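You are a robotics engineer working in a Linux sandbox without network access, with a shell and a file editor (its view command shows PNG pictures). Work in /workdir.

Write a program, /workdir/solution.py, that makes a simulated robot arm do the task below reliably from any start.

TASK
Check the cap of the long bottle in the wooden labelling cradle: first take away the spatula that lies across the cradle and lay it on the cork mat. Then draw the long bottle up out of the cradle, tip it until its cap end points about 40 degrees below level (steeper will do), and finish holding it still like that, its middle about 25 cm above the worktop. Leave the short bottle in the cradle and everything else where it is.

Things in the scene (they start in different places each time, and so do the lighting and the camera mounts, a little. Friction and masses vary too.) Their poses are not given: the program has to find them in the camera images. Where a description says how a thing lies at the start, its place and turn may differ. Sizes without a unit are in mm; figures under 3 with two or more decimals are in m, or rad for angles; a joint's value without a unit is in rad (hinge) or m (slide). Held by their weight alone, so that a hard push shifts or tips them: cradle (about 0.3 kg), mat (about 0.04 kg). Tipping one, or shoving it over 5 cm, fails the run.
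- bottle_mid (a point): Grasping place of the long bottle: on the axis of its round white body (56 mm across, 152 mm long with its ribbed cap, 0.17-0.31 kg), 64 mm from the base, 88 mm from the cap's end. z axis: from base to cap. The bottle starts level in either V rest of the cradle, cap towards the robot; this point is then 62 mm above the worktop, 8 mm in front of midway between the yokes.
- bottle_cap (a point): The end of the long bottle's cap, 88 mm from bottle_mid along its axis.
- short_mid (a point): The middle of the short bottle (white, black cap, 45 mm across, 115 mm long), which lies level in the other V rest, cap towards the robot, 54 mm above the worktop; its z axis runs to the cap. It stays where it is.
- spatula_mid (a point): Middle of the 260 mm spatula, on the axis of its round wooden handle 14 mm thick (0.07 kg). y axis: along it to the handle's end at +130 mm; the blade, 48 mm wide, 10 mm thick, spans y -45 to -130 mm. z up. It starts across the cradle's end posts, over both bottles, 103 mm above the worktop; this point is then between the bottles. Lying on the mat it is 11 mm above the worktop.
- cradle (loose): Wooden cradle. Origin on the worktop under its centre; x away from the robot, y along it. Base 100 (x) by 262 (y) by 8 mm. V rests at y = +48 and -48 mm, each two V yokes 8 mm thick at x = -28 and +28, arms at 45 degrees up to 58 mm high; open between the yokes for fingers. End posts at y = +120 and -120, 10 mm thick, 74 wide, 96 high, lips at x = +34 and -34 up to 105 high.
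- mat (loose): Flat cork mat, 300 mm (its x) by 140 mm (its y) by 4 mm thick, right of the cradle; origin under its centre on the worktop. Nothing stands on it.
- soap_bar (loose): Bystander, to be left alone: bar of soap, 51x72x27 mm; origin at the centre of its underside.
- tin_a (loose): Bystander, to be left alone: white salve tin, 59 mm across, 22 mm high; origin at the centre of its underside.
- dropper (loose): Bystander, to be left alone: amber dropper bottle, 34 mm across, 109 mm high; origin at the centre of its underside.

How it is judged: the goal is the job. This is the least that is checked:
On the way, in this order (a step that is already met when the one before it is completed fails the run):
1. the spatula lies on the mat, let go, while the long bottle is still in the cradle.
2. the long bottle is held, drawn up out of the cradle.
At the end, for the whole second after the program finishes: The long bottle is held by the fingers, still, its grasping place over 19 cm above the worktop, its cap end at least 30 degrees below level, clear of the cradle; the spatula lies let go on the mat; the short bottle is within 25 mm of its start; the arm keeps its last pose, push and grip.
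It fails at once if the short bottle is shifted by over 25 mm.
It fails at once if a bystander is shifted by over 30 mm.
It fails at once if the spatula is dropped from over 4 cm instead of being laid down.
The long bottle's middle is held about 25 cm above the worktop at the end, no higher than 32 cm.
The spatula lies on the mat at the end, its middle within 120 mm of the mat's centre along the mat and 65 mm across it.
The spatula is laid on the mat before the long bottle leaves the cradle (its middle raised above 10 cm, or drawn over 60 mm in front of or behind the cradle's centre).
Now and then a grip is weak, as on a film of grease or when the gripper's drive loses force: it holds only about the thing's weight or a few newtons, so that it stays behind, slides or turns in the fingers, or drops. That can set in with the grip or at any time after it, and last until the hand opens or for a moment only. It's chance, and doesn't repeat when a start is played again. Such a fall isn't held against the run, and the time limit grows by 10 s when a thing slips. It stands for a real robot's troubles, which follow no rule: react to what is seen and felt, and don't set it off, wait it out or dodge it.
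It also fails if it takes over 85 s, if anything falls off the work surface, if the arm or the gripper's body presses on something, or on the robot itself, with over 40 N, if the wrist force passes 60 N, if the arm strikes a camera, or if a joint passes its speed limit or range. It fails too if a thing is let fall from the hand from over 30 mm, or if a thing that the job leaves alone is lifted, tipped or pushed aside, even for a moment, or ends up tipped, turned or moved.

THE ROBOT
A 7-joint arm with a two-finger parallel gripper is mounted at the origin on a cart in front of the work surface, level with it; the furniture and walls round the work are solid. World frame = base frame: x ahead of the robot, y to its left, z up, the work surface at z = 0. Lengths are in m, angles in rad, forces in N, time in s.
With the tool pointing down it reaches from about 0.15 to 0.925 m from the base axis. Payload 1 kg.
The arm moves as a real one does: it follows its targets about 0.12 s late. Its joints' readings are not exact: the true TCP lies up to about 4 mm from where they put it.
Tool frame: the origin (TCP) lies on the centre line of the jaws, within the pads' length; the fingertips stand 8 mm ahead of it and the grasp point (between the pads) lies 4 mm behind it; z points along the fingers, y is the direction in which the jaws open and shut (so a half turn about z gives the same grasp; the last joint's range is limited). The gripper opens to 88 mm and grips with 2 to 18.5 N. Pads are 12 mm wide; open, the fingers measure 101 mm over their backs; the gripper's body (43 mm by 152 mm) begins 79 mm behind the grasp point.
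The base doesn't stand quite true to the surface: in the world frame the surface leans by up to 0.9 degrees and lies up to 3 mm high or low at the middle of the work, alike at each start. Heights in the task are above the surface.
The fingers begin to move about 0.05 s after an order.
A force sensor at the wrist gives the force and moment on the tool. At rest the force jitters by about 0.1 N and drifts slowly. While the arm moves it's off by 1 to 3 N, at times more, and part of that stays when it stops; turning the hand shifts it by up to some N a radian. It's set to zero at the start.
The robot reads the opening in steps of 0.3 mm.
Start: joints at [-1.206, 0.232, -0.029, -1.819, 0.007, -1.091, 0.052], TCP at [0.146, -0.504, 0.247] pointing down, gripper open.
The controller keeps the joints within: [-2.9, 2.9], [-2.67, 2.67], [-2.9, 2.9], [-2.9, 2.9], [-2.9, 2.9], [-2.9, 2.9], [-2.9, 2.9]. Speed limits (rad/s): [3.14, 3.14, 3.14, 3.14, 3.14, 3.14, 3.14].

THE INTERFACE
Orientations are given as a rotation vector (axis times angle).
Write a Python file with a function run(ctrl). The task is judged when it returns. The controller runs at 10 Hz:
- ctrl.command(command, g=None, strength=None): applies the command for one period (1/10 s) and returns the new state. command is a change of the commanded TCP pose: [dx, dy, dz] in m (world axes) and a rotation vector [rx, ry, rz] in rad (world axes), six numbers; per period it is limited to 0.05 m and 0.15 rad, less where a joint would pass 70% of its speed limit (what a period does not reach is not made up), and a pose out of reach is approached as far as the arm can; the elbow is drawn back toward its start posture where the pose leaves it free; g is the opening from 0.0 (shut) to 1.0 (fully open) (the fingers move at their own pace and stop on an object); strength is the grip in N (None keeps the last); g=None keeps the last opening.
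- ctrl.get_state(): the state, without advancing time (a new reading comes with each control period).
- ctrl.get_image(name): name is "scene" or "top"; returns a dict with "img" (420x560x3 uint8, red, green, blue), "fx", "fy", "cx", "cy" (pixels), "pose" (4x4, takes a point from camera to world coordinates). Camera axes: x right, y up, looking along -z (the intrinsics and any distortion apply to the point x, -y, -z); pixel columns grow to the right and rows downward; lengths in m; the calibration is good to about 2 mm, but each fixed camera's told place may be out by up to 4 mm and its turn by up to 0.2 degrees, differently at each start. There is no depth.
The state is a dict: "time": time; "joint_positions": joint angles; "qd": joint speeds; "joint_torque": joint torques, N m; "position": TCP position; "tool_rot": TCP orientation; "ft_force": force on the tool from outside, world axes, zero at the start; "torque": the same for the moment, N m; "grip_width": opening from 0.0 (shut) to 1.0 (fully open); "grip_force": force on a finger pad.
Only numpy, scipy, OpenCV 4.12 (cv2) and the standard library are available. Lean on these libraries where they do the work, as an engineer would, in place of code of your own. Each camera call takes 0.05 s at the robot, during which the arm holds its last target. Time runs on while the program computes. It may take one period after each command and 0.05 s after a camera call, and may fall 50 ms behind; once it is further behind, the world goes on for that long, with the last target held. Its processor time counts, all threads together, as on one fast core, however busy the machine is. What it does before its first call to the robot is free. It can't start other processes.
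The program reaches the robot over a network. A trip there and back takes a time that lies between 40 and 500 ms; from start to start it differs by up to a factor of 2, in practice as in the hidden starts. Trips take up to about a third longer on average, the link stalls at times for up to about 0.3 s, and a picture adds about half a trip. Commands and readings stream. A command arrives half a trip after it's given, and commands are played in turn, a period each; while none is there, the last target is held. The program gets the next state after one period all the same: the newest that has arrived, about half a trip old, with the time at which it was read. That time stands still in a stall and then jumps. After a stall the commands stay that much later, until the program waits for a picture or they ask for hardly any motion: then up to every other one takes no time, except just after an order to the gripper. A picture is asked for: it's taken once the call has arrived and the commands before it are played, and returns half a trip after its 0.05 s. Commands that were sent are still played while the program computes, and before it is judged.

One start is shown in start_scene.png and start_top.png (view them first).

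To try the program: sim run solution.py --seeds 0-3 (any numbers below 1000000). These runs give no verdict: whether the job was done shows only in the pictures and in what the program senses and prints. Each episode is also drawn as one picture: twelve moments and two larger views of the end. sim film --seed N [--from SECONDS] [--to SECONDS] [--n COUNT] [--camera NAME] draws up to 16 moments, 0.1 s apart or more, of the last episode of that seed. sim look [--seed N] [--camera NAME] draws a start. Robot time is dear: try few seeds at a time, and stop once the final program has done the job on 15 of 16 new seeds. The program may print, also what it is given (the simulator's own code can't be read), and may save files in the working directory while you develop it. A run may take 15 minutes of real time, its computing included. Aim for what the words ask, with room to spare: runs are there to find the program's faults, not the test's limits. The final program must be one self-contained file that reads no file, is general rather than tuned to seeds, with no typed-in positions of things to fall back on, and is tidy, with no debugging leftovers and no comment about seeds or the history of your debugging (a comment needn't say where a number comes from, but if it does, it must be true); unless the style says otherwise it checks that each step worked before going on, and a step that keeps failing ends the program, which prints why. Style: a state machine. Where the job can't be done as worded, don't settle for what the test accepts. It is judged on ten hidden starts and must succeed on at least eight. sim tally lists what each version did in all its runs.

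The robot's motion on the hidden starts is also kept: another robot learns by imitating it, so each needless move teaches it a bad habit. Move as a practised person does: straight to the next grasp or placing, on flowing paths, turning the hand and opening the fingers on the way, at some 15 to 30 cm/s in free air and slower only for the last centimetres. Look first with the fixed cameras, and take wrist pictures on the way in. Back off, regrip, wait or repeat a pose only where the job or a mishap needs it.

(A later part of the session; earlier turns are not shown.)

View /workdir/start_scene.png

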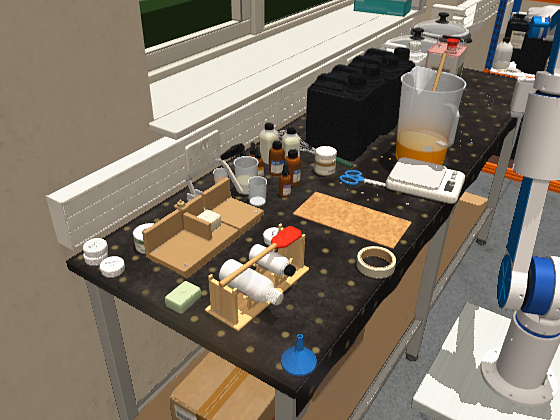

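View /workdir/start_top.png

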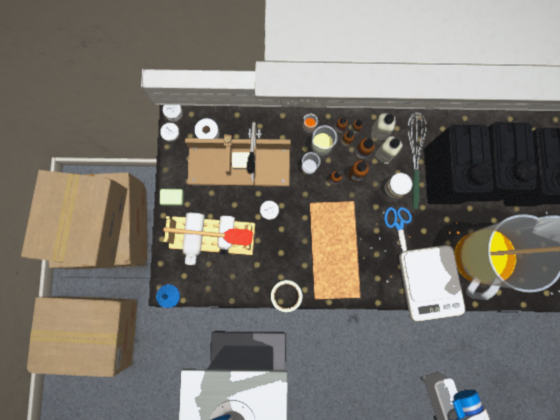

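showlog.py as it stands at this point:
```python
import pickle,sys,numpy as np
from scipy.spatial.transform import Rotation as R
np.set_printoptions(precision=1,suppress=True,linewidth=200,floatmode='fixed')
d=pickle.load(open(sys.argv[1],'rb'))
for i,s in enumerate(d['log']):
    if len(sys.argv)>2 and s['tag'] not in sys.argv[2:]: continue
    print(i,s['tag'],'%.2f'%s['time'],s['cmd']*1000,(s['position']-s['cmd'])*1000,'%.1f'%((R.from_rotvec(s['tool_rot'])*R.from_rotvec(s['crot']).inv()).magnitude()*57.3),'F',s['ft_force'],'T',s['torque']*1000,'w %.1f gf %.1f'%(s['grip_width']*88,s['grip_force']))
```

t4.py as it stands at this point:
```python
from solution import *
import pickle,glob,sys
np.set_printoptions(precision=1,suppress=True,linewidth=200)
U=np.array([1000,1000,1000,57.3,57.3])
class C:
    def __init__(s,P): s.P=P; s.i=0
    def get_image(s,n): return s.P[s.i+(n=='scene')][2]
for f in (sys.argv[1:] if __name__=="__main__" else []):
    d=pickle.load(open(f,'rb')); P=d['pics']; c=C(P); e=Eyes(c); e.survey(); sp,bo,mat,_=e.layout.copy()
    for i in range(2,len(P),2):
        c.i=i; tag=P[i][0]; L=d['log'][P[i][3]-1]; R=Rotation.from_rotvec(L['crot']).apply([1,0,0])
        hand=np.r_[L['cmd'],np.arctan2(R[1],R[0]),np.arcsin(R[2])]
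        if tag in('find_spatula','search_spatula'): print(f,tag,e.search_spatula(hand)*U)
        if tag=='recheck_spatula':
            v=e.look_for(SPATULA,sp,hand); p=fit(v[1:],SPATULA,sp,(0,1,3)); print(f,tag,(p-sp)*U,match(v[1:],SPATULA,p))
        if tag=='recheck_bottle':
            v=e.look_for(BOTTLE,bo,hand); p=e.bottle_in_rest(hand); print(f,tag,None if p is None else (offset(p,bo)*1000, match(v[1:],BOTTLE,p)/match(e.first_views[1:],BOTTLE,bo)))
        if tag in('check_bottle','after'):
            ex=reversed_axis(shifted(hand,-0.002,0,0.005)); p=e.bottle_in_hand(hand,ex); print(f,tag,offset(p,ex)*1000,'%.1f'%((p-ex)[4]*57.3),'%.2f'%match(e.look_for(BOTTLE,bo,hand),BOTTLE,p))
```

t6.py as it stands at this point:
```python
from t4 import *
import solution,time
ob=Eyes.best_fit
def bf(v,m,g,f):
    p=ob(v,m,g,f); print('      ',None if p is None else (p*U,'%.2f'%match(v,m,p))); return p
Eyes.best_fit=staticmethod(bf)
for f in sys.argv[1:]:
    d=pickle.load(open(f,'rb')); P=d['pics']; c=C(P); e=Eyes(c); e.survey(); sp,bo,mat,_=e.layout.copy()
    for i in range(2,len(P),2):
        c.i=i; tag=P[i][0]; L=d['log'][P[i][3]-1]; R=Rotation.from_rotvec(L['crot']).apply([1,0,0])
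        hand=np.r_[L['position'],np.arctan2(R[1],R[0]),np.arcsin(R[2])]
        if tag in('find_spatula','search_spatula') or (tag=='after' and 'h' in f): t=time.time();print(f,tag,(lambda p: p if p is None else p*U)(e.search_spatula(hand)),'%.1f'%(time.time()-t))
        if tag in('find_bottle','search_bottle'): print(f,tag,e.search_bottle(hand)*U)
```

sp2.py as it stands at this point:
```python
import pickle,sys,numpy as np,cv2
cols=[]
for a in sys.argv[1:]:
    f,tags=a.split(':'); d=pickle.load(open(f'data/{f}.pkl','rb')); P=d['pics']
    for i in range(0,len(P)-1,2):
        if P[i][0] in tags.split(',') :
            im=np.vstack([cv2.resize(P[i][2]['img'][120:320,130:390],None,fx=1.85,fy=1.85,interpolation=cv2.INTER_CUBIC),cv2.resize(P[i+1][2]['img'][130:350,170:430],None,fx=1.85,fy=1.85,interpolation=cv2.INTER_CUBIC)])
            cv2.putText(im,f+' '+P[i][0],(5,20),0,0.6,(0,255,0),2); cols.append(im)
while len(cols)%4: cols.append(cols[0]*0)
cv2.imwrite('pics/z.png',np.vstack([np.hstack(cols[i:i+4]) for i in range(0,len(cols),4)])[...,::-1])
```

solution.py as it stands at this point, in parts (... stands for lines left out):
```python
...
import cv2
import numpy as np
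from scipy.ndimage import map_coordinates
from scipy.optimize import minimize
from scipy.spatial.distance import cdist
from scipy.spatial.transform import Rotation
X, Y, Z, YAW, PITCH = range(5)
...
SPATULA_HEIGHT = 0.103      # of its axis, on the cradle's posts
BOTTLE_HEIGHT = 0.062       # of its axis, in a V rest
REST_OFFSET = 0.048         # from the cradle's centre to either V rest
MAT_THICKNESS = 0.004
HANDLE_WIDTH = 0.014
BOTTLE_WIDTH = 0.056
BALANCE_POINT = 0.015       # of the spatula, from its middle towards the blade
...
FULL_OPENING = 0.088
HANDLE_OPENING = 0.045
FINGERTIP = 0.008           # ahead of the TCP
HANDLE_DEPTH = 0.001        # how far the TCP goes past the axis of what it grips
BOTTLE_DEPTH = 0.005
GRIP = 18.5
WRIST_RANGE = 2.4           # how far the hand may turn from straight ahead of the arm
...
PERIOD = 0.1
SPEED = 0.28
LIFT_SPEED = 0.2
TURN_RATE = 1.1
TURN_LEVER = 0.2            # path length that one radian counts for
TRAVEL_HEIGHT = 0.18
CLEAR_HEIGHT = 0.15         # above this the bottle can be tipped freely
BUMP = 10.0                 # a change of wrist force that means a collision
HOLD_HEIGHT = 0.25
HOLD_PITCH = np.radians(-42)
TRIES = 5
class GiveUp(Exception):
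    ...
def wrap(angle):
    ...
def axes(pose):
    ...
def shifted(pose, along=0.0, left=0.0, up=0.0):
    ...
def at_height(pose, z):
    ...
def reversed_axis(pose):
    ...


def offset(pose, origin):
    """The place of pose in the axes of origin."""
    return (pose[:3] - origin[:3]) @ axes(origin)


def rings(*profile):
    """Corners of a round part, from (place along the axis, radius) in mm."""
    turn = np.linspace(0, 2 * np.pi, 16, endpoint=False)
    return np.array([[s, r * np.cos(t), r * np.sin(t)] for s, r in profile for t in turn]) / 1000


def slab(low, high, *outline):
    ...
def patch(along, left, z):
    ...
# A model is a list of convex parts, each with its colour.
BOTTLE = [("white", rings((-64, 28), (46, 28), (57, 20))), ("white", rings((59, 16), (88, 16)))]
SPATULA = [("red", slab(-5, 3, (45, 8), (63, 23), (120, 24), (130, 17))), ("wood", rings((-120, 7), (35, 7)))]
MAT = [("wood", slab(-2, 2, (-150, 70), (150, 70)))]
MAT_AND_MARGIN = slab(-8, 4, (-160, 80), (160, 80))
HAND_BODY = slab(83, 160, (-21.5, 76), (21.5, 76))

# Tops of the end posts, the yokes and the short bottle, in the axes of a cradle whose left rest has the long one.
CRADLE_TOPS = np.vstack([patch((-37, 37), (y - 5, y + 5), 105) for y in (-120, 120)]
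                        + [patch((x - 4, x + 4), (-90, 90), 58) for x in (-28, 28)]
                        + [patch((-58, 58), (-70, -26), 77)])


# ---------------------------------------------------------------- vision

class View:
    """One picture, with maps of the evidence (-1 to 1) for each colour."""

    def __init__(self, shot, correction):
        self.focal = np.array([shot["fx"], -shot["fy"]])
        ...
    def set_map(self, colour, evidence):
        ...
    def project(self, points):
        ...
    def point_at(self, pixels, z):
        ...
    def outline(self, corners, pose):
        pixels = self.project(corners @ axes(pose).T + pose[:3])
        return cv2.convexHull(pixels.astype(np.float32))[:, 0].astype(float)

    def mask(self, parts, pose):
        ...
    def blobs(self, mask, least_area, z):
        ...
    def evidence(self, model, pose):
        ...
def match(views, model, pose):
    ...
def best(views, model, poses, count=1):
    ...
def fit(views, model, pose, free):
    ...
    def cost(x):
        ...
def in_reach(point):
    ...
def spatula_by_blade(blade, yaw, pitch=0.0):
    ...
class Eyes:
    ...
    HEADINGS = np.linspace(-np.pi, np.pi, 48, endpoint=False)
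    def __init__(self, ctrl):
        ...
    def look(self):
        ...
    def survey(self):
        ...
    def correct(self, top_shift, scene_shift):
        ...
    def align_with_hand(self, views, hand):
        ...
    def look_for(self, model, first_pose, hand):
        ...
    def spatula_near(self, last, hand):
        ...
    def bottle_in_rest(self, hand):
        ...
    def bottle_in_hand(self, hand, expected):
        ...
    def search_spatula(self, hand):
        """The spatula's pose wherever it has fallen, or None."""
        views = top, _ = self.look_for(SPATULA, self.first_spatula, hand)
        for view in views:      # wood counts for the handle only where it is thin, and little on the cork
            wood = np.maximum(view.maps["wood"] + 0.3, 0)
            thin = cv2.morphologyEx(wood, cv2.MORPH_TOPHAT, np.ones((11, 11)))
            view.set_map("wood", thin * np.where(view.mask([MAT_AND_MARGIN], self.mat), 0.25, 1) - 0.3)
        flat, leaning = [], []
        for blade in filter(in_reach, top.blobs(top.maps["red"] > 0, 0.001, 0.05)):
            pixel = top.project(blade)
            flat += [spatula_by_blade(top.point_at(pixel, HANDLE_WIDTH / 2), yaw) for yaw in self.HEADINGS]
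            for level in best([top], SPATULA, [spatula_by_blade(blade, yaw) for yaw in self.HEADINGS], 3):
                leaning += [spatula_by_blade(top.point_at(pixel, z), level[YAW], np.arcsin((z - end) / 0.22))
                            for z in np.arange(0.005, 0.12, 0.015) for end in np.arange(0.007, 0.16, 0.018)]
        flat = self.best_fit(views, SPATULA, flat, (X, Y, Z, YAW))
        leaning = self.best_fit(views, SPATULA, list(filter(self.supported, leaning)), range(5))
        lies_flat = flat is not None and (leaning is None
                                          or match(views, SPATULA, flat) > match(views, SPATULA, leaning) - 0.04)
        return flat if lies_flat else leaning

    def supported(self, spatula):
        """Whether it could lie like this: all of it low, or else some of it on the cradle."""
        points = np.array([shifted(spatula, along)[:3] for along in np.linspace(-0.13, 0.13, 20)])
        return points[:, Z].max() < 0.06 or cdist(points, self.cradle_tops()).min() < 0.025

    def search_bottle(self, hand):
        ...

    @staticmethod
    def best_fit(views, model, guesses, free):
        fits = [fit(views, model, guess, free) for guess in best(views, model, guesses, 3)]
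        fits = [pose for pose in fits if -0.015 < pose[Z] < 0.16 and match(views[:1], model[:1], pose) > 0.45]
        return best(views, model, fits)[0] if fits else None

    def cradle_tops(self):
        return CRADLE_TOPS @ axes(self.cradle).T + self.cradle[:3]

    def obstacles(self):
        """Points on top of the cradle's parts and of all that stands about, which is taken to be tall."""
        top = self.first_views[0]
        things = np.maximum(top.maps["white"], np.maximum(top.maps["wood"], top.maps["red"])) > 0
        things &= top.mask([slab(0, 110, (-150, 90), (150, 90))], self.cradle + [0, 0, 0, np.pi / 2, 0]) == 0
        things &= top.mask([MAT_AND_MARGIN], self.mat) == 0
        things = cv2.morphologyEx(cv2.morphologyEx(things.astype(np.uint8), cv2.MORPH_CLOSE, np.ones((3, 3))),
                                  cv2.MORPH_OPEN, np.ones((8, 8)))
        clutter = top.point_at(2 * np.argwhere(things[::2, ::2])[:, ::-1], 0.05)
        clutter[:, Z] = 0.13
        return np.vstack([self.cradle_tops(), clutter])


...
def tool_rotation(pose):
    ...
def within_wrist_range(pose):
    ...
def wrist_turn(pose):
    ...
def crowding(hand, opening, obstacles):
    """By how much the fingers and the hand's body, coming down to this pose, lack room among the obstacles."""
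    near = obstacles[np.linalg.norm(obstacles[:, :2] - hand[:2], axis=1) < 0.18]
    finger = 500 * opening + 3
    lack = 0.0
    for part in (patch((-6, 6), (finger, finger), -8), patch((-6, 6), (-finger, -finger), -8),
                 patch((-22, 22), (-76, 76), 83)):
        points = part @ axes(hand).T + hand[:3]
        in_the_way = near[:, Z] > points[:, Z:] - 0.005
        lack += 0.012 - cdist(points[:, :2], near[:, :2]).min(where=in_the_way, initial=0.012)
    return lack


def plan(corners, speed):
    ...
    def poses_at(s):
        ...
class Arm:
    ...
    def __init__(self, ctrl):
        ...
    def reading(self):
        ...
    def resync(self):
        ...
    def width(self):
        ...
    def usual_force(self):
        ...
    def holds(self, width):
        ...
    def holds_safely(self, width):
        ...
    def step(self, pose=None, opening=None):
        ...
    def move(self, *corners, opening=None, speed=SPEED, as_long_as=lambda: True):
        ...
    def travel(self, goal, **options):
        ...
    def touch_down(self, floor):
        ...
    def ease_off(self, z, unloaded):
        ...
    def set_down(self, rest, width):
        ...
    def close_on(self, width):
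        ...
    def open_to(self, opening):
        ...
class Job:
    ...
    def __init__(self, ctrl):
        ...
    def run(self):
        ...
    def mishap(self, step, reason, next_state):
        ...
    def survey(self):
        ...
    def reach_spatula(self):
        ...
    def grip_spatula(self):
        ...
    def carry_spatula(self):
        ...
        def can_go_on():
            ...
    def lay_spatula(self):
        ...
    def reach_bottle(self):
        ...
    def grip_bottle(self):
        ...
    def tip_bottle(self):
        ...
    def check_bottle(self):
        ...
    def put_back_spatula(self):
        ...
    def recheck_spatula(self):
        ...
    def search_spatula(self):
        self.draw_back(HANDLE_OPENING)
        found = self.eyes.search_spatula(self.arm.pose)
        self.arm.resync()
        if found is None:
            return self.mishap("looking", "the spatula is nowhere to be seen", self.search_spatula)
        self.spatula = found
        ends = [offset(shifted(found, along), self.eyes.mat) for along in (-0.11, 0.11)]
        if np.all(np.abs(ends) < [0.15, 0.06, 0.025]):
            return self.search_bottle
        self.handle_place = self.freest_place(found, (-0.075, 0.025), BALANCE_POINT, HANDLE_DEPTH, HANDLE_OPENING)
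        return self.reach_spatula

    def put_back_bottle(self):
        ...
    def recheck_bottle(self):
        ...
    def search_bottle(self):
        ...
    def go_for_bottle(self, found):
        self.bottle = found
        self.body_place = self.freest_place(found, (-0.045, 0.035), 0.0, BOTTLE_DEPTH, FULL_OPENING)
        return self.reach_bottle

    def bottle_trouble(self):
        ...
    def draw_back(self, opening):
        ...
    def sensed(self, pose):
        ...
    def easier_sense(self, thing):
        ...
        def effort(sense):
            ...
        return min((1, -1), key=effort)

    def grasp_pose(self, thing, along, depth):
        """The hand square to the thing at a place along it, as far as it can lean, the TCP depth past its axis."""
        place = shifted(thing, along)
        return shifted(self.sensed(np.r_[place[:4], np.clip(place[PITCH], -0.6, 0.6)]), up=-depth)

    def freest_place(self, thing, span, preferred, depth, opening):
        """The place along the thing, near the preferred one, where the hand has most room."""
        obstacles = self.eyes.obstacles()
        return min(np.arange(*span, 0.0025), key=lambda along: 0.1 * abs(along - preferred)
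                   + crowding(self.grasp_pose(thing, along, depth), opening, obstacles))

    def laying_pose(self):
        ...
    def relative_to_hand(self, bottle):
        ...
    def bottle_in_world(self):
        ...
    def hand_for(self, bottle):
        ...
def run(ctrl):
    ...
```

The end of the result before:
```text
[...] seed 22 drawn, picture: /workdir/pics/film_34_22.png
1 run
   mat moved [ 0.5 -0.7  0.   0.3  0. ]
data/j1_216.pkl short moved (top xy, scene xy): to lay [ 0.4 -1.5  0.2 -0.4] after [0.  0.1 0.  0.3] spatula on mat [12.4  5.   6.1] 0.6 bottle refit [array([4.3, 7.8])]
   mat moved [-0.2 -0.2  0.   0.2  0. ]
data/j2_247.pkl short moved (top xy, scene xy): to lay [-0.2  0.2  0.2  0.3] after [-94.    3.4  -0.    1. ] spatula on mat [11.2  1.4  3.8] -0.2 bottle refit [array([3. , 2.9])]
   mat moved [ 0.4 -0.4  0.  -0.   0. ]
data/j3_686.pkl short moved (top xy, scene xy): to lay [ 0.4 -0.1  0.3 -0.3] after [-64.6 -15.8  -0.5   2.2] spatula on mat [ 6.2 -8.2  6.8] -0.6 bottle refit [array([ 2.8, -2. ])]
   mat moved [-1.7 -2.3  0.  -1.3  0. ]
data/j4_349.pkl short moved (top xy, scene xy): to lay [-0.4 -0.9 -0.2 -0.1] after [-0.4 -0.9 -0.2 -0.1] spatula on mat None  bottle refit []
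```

```bash
cd /workdir; python3 showlog.py data/j2_247.pkl carry_spatula lay_spatula | cut -c1-150 | tail -14; cat > t8.py <<'E'
from t4 import *
ims=[]
ob=Eyes.best_fit; K=[]
def bf(v,m,g,f):
    p=ob(v,m,g,f); K.append((v,p)); print('      ',None if p is None else (p*U,['%.2f'%match([w],[q],p) for w in v for q in m],'%.2f'%match(v,m,p))); return p
Eyes.best_fit=staticmethod(bf)
for f in sys.argv[1:]:
    d=pickle.load(open(f,'rb')); P=d['pics']; c=C(P); e=Eyes(c); e.survey()
    i=c.i=[i for i in range(0,len(P),2) if P[i][0] in('search_spatula','find_spatula')][0]
    L=d['log'][P[i][3]-1]; K.clear(); print(f,e.search_spatula(np.r_[L['position'],0,0])*U)
    v=K[0][0]; tr=np.array([515.7,-214.7,18.2,-20.6,-6.8])/U; tr=fit(v,SPATULA,tr,range(5)); print('truth',tr*U,['%.2f'%match([w],[q],tr) for w in v for q in SPATULA],match(v,SPATULA,tr))
    row=[]
    for w in v:
        x0,y0=w.project(np.array([.52,-.2,.04])).astype(int)-[70,55]
        for im in (w.image.astype(np.uint8),(np.stack([w.maps['red'],w.maps['wood'],w.maps['red']*0-1],-1)*127+128).astype(np.uint8)):
            im=cv2.resize(im[y0:y0+110,x0:x0+140],None,fx=3.4,fy=3.4)
            for p,col in zip([k[1] for k in K]+[tr],((0,255,255),(255,0,255),(255,255,255))):
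                if p is not None:
                    for _,q in SPATULA: cv2.polylines(im,[((w.outline(q,p)-[x0,y0]+.5)*3.4-.5).round().astype(np.int32)],True,col,1)
            row.append(im)
    ims.append(np.hstack(row))
cv2.imwrite('pics/z.png',np.vstack(ims)[...,::-1])
E
python3 t8.py data/j4*.pkl data/i4*.pkl
```

View /workdir/pics/z.png

```text
126 carry_spatula 15.04 [ 559.3 -280.9   30.1] [ 1.5 -1.3 41.6] 0.3 F [-1.6 -0.3 -0.8] T [-11.3  -7.0  23.5] w 11.6 gf 18.3
127 carry_spatula 15.15 [ 559.3 -280.9   22.7] [ 1.3 -1.1 32.5] 0.3 F [-1.4  0.7 -0.3] T [-0.1  2.6 35.7] w 11.6 gf 18.3
128 carry_spatula 15.25 [ 559.3 -280.9   17.7] [ 0.8 -0.8 24.4] 0.2 F [-1.3  0.8 -0.9] T [ 1.6 -8.0 44.8] w 11.6 gf 18.3
129 carry_spatula 15.34 [ 559.3 -280.9   15.0] [ 0.4 -0.8 17.6] 0.1 F [-0.9  1.0 -0.6] T [ 4.3 -1.8 37.5] w 11.6 gf 18.3
130 lay_spatula 15.45 [ 559.3 -280.9   15.0] [ 0.3 -0.6  9.3] 0.1 F [-1.6  0.8 -0.3] T [-15.2  22.5  46.1] w 11.6 gf 18.2
131 lay_spatula 15.55 [ 559.3 -280.9   15.0] [ 0.3 -0.6  4.2] 0.1 F [-1.0  1.4 -0.4] T [-22.6  23.4  32.8] w 11.6 gf 18.0
132 lay_spatula 15.65 [ 559.3 -280.9   14.2] [ 0.2 -0.5  2.4] 0.1 F [-1.0  1.0 -0.5] T [-12.7  38.6  48.2] w 11.6 gf 18.0
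133 lay_spatula 15.75 [ 559.3 -280.9   12.7] [ 0.2 -0.5  3.4] 0.1 F [-1.0  0.9  1.0] T [-9.8 11.0 60.1] w 11.6 gf 18.1
134 lay_spatula 15.85 [ 559.3 -280.9   11.2] [ 0.1 -0.4  4.8] 0.2 F [-0.7  0.8  1.8] T [-36.0 -57.3  39.6] w 11.6 gf 18.2
135 lay_spatula 15.95 [ 559.3 -280.9   18.0] [ 0.2 -0.3 -2.3] 0.1 F [-2.0  2.2  6.0] T [153.9 194.3  18.8] w 11.6 gf 18.6
136 lay_spatula 16.05 [ 559.3 -280.9   18.0] [ 0.3 -0.1 -2.8] 0.1 F [-3.7  3.5 11.2] T [402.6 539.3  31.9] w 11.6 gf 19.1
137 lay_spatula 16.14 [ 559.3 -280.9   18.0] [ 0.3 -0.1 -2.8] 0.1 F [-3.0  2.7  8.8] T [263.6 428.6  30.8] w 11.6 gf 18.9
138 lay_spatula 16.25 [ 559.3 -280.9   18.0] [-0.3 -0.2 -1.8] 0.1 F [-0.8  0.5 -0.3] T [-16.7  18.8  42.4] w 11.6 gf 18.1
139 lay_spatula 16.34 [ 559.3 -280.9   18.0] [-1.2 -0.0 -1.6] 0.1 F [-1.0  0.8 -0.6] T [-8.2 45.6 39.3] w 11.6 gf 18.0
       (array([ 505.4, -209. ,   23.9,  -23.6,    0. ]), ['0.83', '0.83', '-0.97', '0.47'], '0.27')
       (array([ 522. , -213.6,   80.6,  -25.8,  -35.1]), ['0.95', '0.77', '-0.83', '-0.25'], '0.39')
data/j4_349.pkl [ 522.  -213.6   80.6  -25.8  -35.1]
truth [ 508.4 -210.4   18.4  -24.4   -7.6] ['0.87', '0.84', '-0.88', '0.57'] 0.35888485176122153
       (array([ 512.5, -213.7,   21.7,  -19.5,    0. ]), ['0.83', '0.83', '-0.83', '0.49'], '0.30')
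       (array([ 515.7, -214.7,   18.2,  -20.6,   -6.8]), ['0.87', '0.84', '-0.69', '0.55'], '0.40')
data/i4_349.pkl [ 515.7 -214.7   18.2  -20.6   -6.8]
truth [ 515.7 -214.8   18.1  -20.6   -6.7] ['0.87', '0.84', '-0.69', '0.55'] 0.3950446698163207
```

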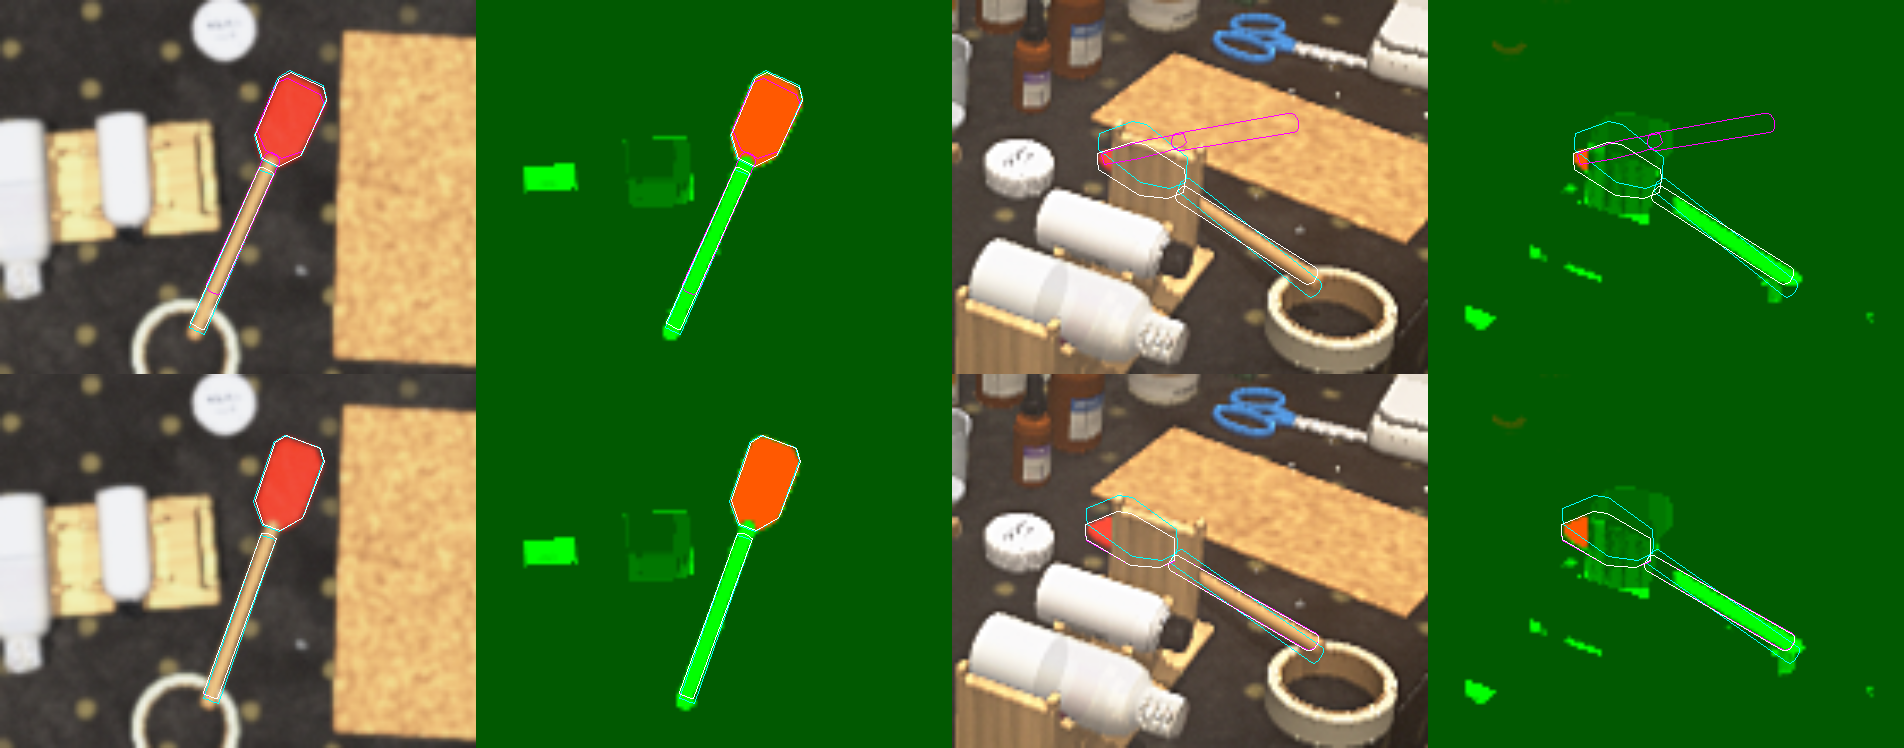

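```bash
cd /workdir; python3 - <<'E'
s=open('solution.py').read()
def rep(a,b):
    global s
    assert s.count(a)==1,(s.count(a),a)
    s=s.replace(a,b)
def between(a,b,new):
    global s
    i=s.index(a); j=s.index(b,i); s=s[:i]+new+s[j:]
rep("views = top, _ = self.look_for(SPATULA, self.first_spatula, hand)\n        for view in views:      # wood","views = top, scene = self.look_for(SPATULA, self.first_spatula, hand)\n        scene.set_map(\"red\", np.maximum(scene.maps[\"red\"], -0.15))      # the cradle may hide the blade\n        for view in views:      # wood")
between("        lies_flat = flat is not None","    def supported",'''        if flat is None or flat[Z] > 0.015:
            return leaning
        plainly_leans = leaning is not None and match(views, SPATULA, leaning) > match(views, SPATULA, flat) + 0.04
        return leaning if plainly_leans else flat

''')
between("# Tops of the end posts","# ---------------------------------------------------------------- vision",'''# Points on top of the end posts, the yokes and the short bottle, and on top of the long bottle,
# in the axes of a cradle that has the long bottle in its left rest.
CRADLE_TOPS = np.vstack([patch((-37, 37), (y - 5, y + 5), 105) for y in (-120, 120)]
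                        + [patch((x - 4, x + 4), (-90, 90), 58) for x in (-28, 28)]
                        + [patch((-58, 58), (-70, -26), 77)])
FULL_CRADLE_TOPS = np.vstack([CRADLE_TOPS, patch((-80, 80), (32, 64), 90)])


''')
rep("cdist(points, self.cradle_tops())","cdist(points, placed(FULL_CRADLE_TOPS, self.cradle))")
rep('''    def cradle_tops(self):
        return CRADLE_TOPS @ axes(self.cradle).T + self.cradle[:3]

    def obstacles(self):''','''    def obstacles(self, cradle_tops):''')
rep("np.vstack([self.cradle_tops(), clutter])","np.vstack([placed(cradle_tops, self.cradle), clutter])")
rep('''def rings(''','''def placed(points, pose):
    """Points given in the axes of a pose, in the world."""
    return points @ axes(pose).T + pose[:3]


def rings(''')
rep("self.project(corners @ axes(pose).T + pose[:3])","self.project(placed(corners, pose))")
rep("points = part @ axes(hand).T + hand[:3]","points = placed(part, hand)")
rep('''        self.handle_place = self.freest_place(found, (-0.075, 0.025), BALANCE_POINT, HANDLE_DEPTH, HANDLE_OPENING)
''','''        self.handle_place = self.freest_place(found, (-0.075, 0.025), BALANCE_POINT, HANDLE_DEPTH, HANDLE_OPENING,
                                              self.eyes.obstacles(FULL_CRADLE_TOPS))
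''')
rep('''0.0, BOTTLE_DEPTH, FULL_OPENING)
''','''0.0, BOTTLE_DEPTH, FULL_OPENING,
                                            self.eyes.obstacles(CRADLE_TOPS))
''')
rep("preferred, depth, opening):","preferred, depth, opening, obstacles):")
rep("        obstacles = self.eyes.obstacles()\n","")
open('solution.py','w').write(s)
E
python3 t6.py data/h[24]*.pkl data/i[24]*.pkl data/f[124]*.pkl data/j[24]*.pkl data/g1*.pkl| grep -v bottle | cut -c1-120; python3 sp2.py j2_247:search_spatula
```

View /workdir/pics/z.png

```text
       (array([ 587.6, -247.4,    8.2,  -18.3,    0. ]), '0.61')
       (array([ 586.5, -247.1,    8.8,  -17.9,    1.6]), '0.61')
data/h2_060.pkl search_spatula [ 587.6 -247.4    8.2  -18.3    0. ] 0.7
       None
       None
data/h2_060.pkl after None 0.1
       (array([ 566.8, -351.8,    7.1,    9.3,    0. ]), '0.21')
       (array([ 566.2, -352.6,    7.4,   10.4,    2.9]), '0.21')
data/h4_170.pkl after [ 566.8 -351.8    7.1    9.3    0. ] 0.6
       (array([ 587.7, -247.3,    8.5,  -18.3,    0. ]), '0.61')
       (array([ 586.7, -247.1,    8.8,  -17.8,    1.7]), '0.61')
data/i2_060.pkl search_spatula [ 587.7 -247.3    8.5  -18.3    0. ] 0.7
       (array([ 512.1, -213.4,   23. ,  -19.7,    0. ]), '0.51')
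       (array([ 514. , -214.3,   18.9,  -20.3,   -5.4]), '0.57')
data/i4_349.pkl search_spatula [ 514.  -214.3   18.9  -20.3   -5.4] 0.8
       (array([ 512.1, -213.5,   22.9,  -19.6,    0. ]), '0.52')
       (array([ 513.9, -214.2,   18.9,  -20.3,   -5.4]), '0.57')
data/i4_349.pkl search_spatula [ 513.9 -214.2   18.9  -20.3   -5.4] 0.6
       (array([ 512.2, -213.4,   23.2,  -19.7,    0. ]), '0.51')
       (array([ 513.8, -214.3,   18.7,  -20.3,   -5.3]), '0.57')
data/i4_349.pkl search_spatula [ 513.8 -214.3   18.7  -20.3   -5.3] 0.8
       (array([ 512.2, -213.5,   22.8,  -19.6,    0. ]), '0.52')
       (array([ 513.9, -214.2,   18.9,  -20.3,   -5.4]), '0.57')
data/i4_349.pkl search_spatula [ 513.9 -214.2   18.9  -20.3   -5.4] 0.8
       (array([524.2,  23.2, 102. , -84.1,   0. ]), '0.78')
       (array([524.2,  22.7, 101.8, -84.4,   0.7]), '0.78')
data/f1_612.pkl find_spatula [524.2  22.7 101.8 -84.4   0.7] 1.1
       (array([ 526. , -129.9,   14.9, -107.4,    0. ]), '0.27')
       (array([ 518.1, -141.7,   62.7, -104.4,  -29.3]), '0.48')
data/f2_402.pkl find_spatula [ 518.1 -141.7   62.7 -104.4  -29.3] 0.9
       (array([588.6,  78.8, 103.4, -86.9,   0. ]), '0.77')
       (array([588.8,  76.7, 103. , -87.4,   0.7]), '0.78')
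data/f4_076.pkl find_spatula [588.8  76.7 103.  -87.4   0.7] 1.2
       (array([ 532.1, -308.3,    7.3,   -4.8,    0. ]), '0.38')
       (array([ 531.9, -309.7,    5.1,   -3.9,    1.9]), '0.38')
data/f4_076.pkl find_spatula [ 532.1 -308.3    7.3   -4.8    0. ] 0.8
       (array([ 587.7,   31.9,   62.7, -177.5,    1.1]), '0.87')
       (array([ 588.7,   29.6,   62.8, -177.4,    1.1]), '0.86')
       (array([528.4,  48. ,  13.5, -85.4,   0. ]), '0.24')
       (array([521.9,  44.1,  92.6, -86.6,   8.8]), '0.78')
data/j2_247.pkl search_spatula [521.9  44.1  92.6 -86.6   8.8] 0.9
       (array([ 504.8, -208.7,   24.6,  -23.7,    0. ]), '0.49')
       (array([ 506.7, -209.7,   19.1,  -24.1,   -6.3]), '0.55')
data/j4_349.pkl search_spatula [ 506.7 -209.7   19.1  -24.1   -6.3] 0.7
       (array([ 504.8, -208.7,   24.5,  -23.7,    0. ]), '0.49')
       (array([ 506.1, -209.6,   18.9,  -24.1,   -6.2]), '0.55')
data/j4_349.pkl search_spatula [ 506.1 -209.6   18.9  -24.1   -6.2] 0.6
       (array([ 504.8, -208.7,   24.4,  -23.7,    0. ]), '0.49')
       (array([ 506.2, -209.5,   19.5,  -24.1,   -6.1]), '0.55')
data/j4_349.pkl search_spatula [ 506.2 -209.5   19.5  -24.1   -6.1] 0.7
       (array([ 504.7, -208.7,   24.4,  -23.6,    0. ]), '0.49')
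       (array([ 506.5, -209.7,   19.2,  -24.2,   -6.1]), '0.55')
data/j4_349.pkl search_spatula [ 506.5 -209.7   19.2  -24.2   -6.1] 0.7
       (array([562.5,  49.2, -13.4, -96.5,   0. ]), '0.27')
       (array([552. ,  43.8, 102.5, -97. ,   0.2]), '0.76')
data/g1_193.pkl search_spatula [552.   43.8 102.5 -97.    0.2] 1.0
```

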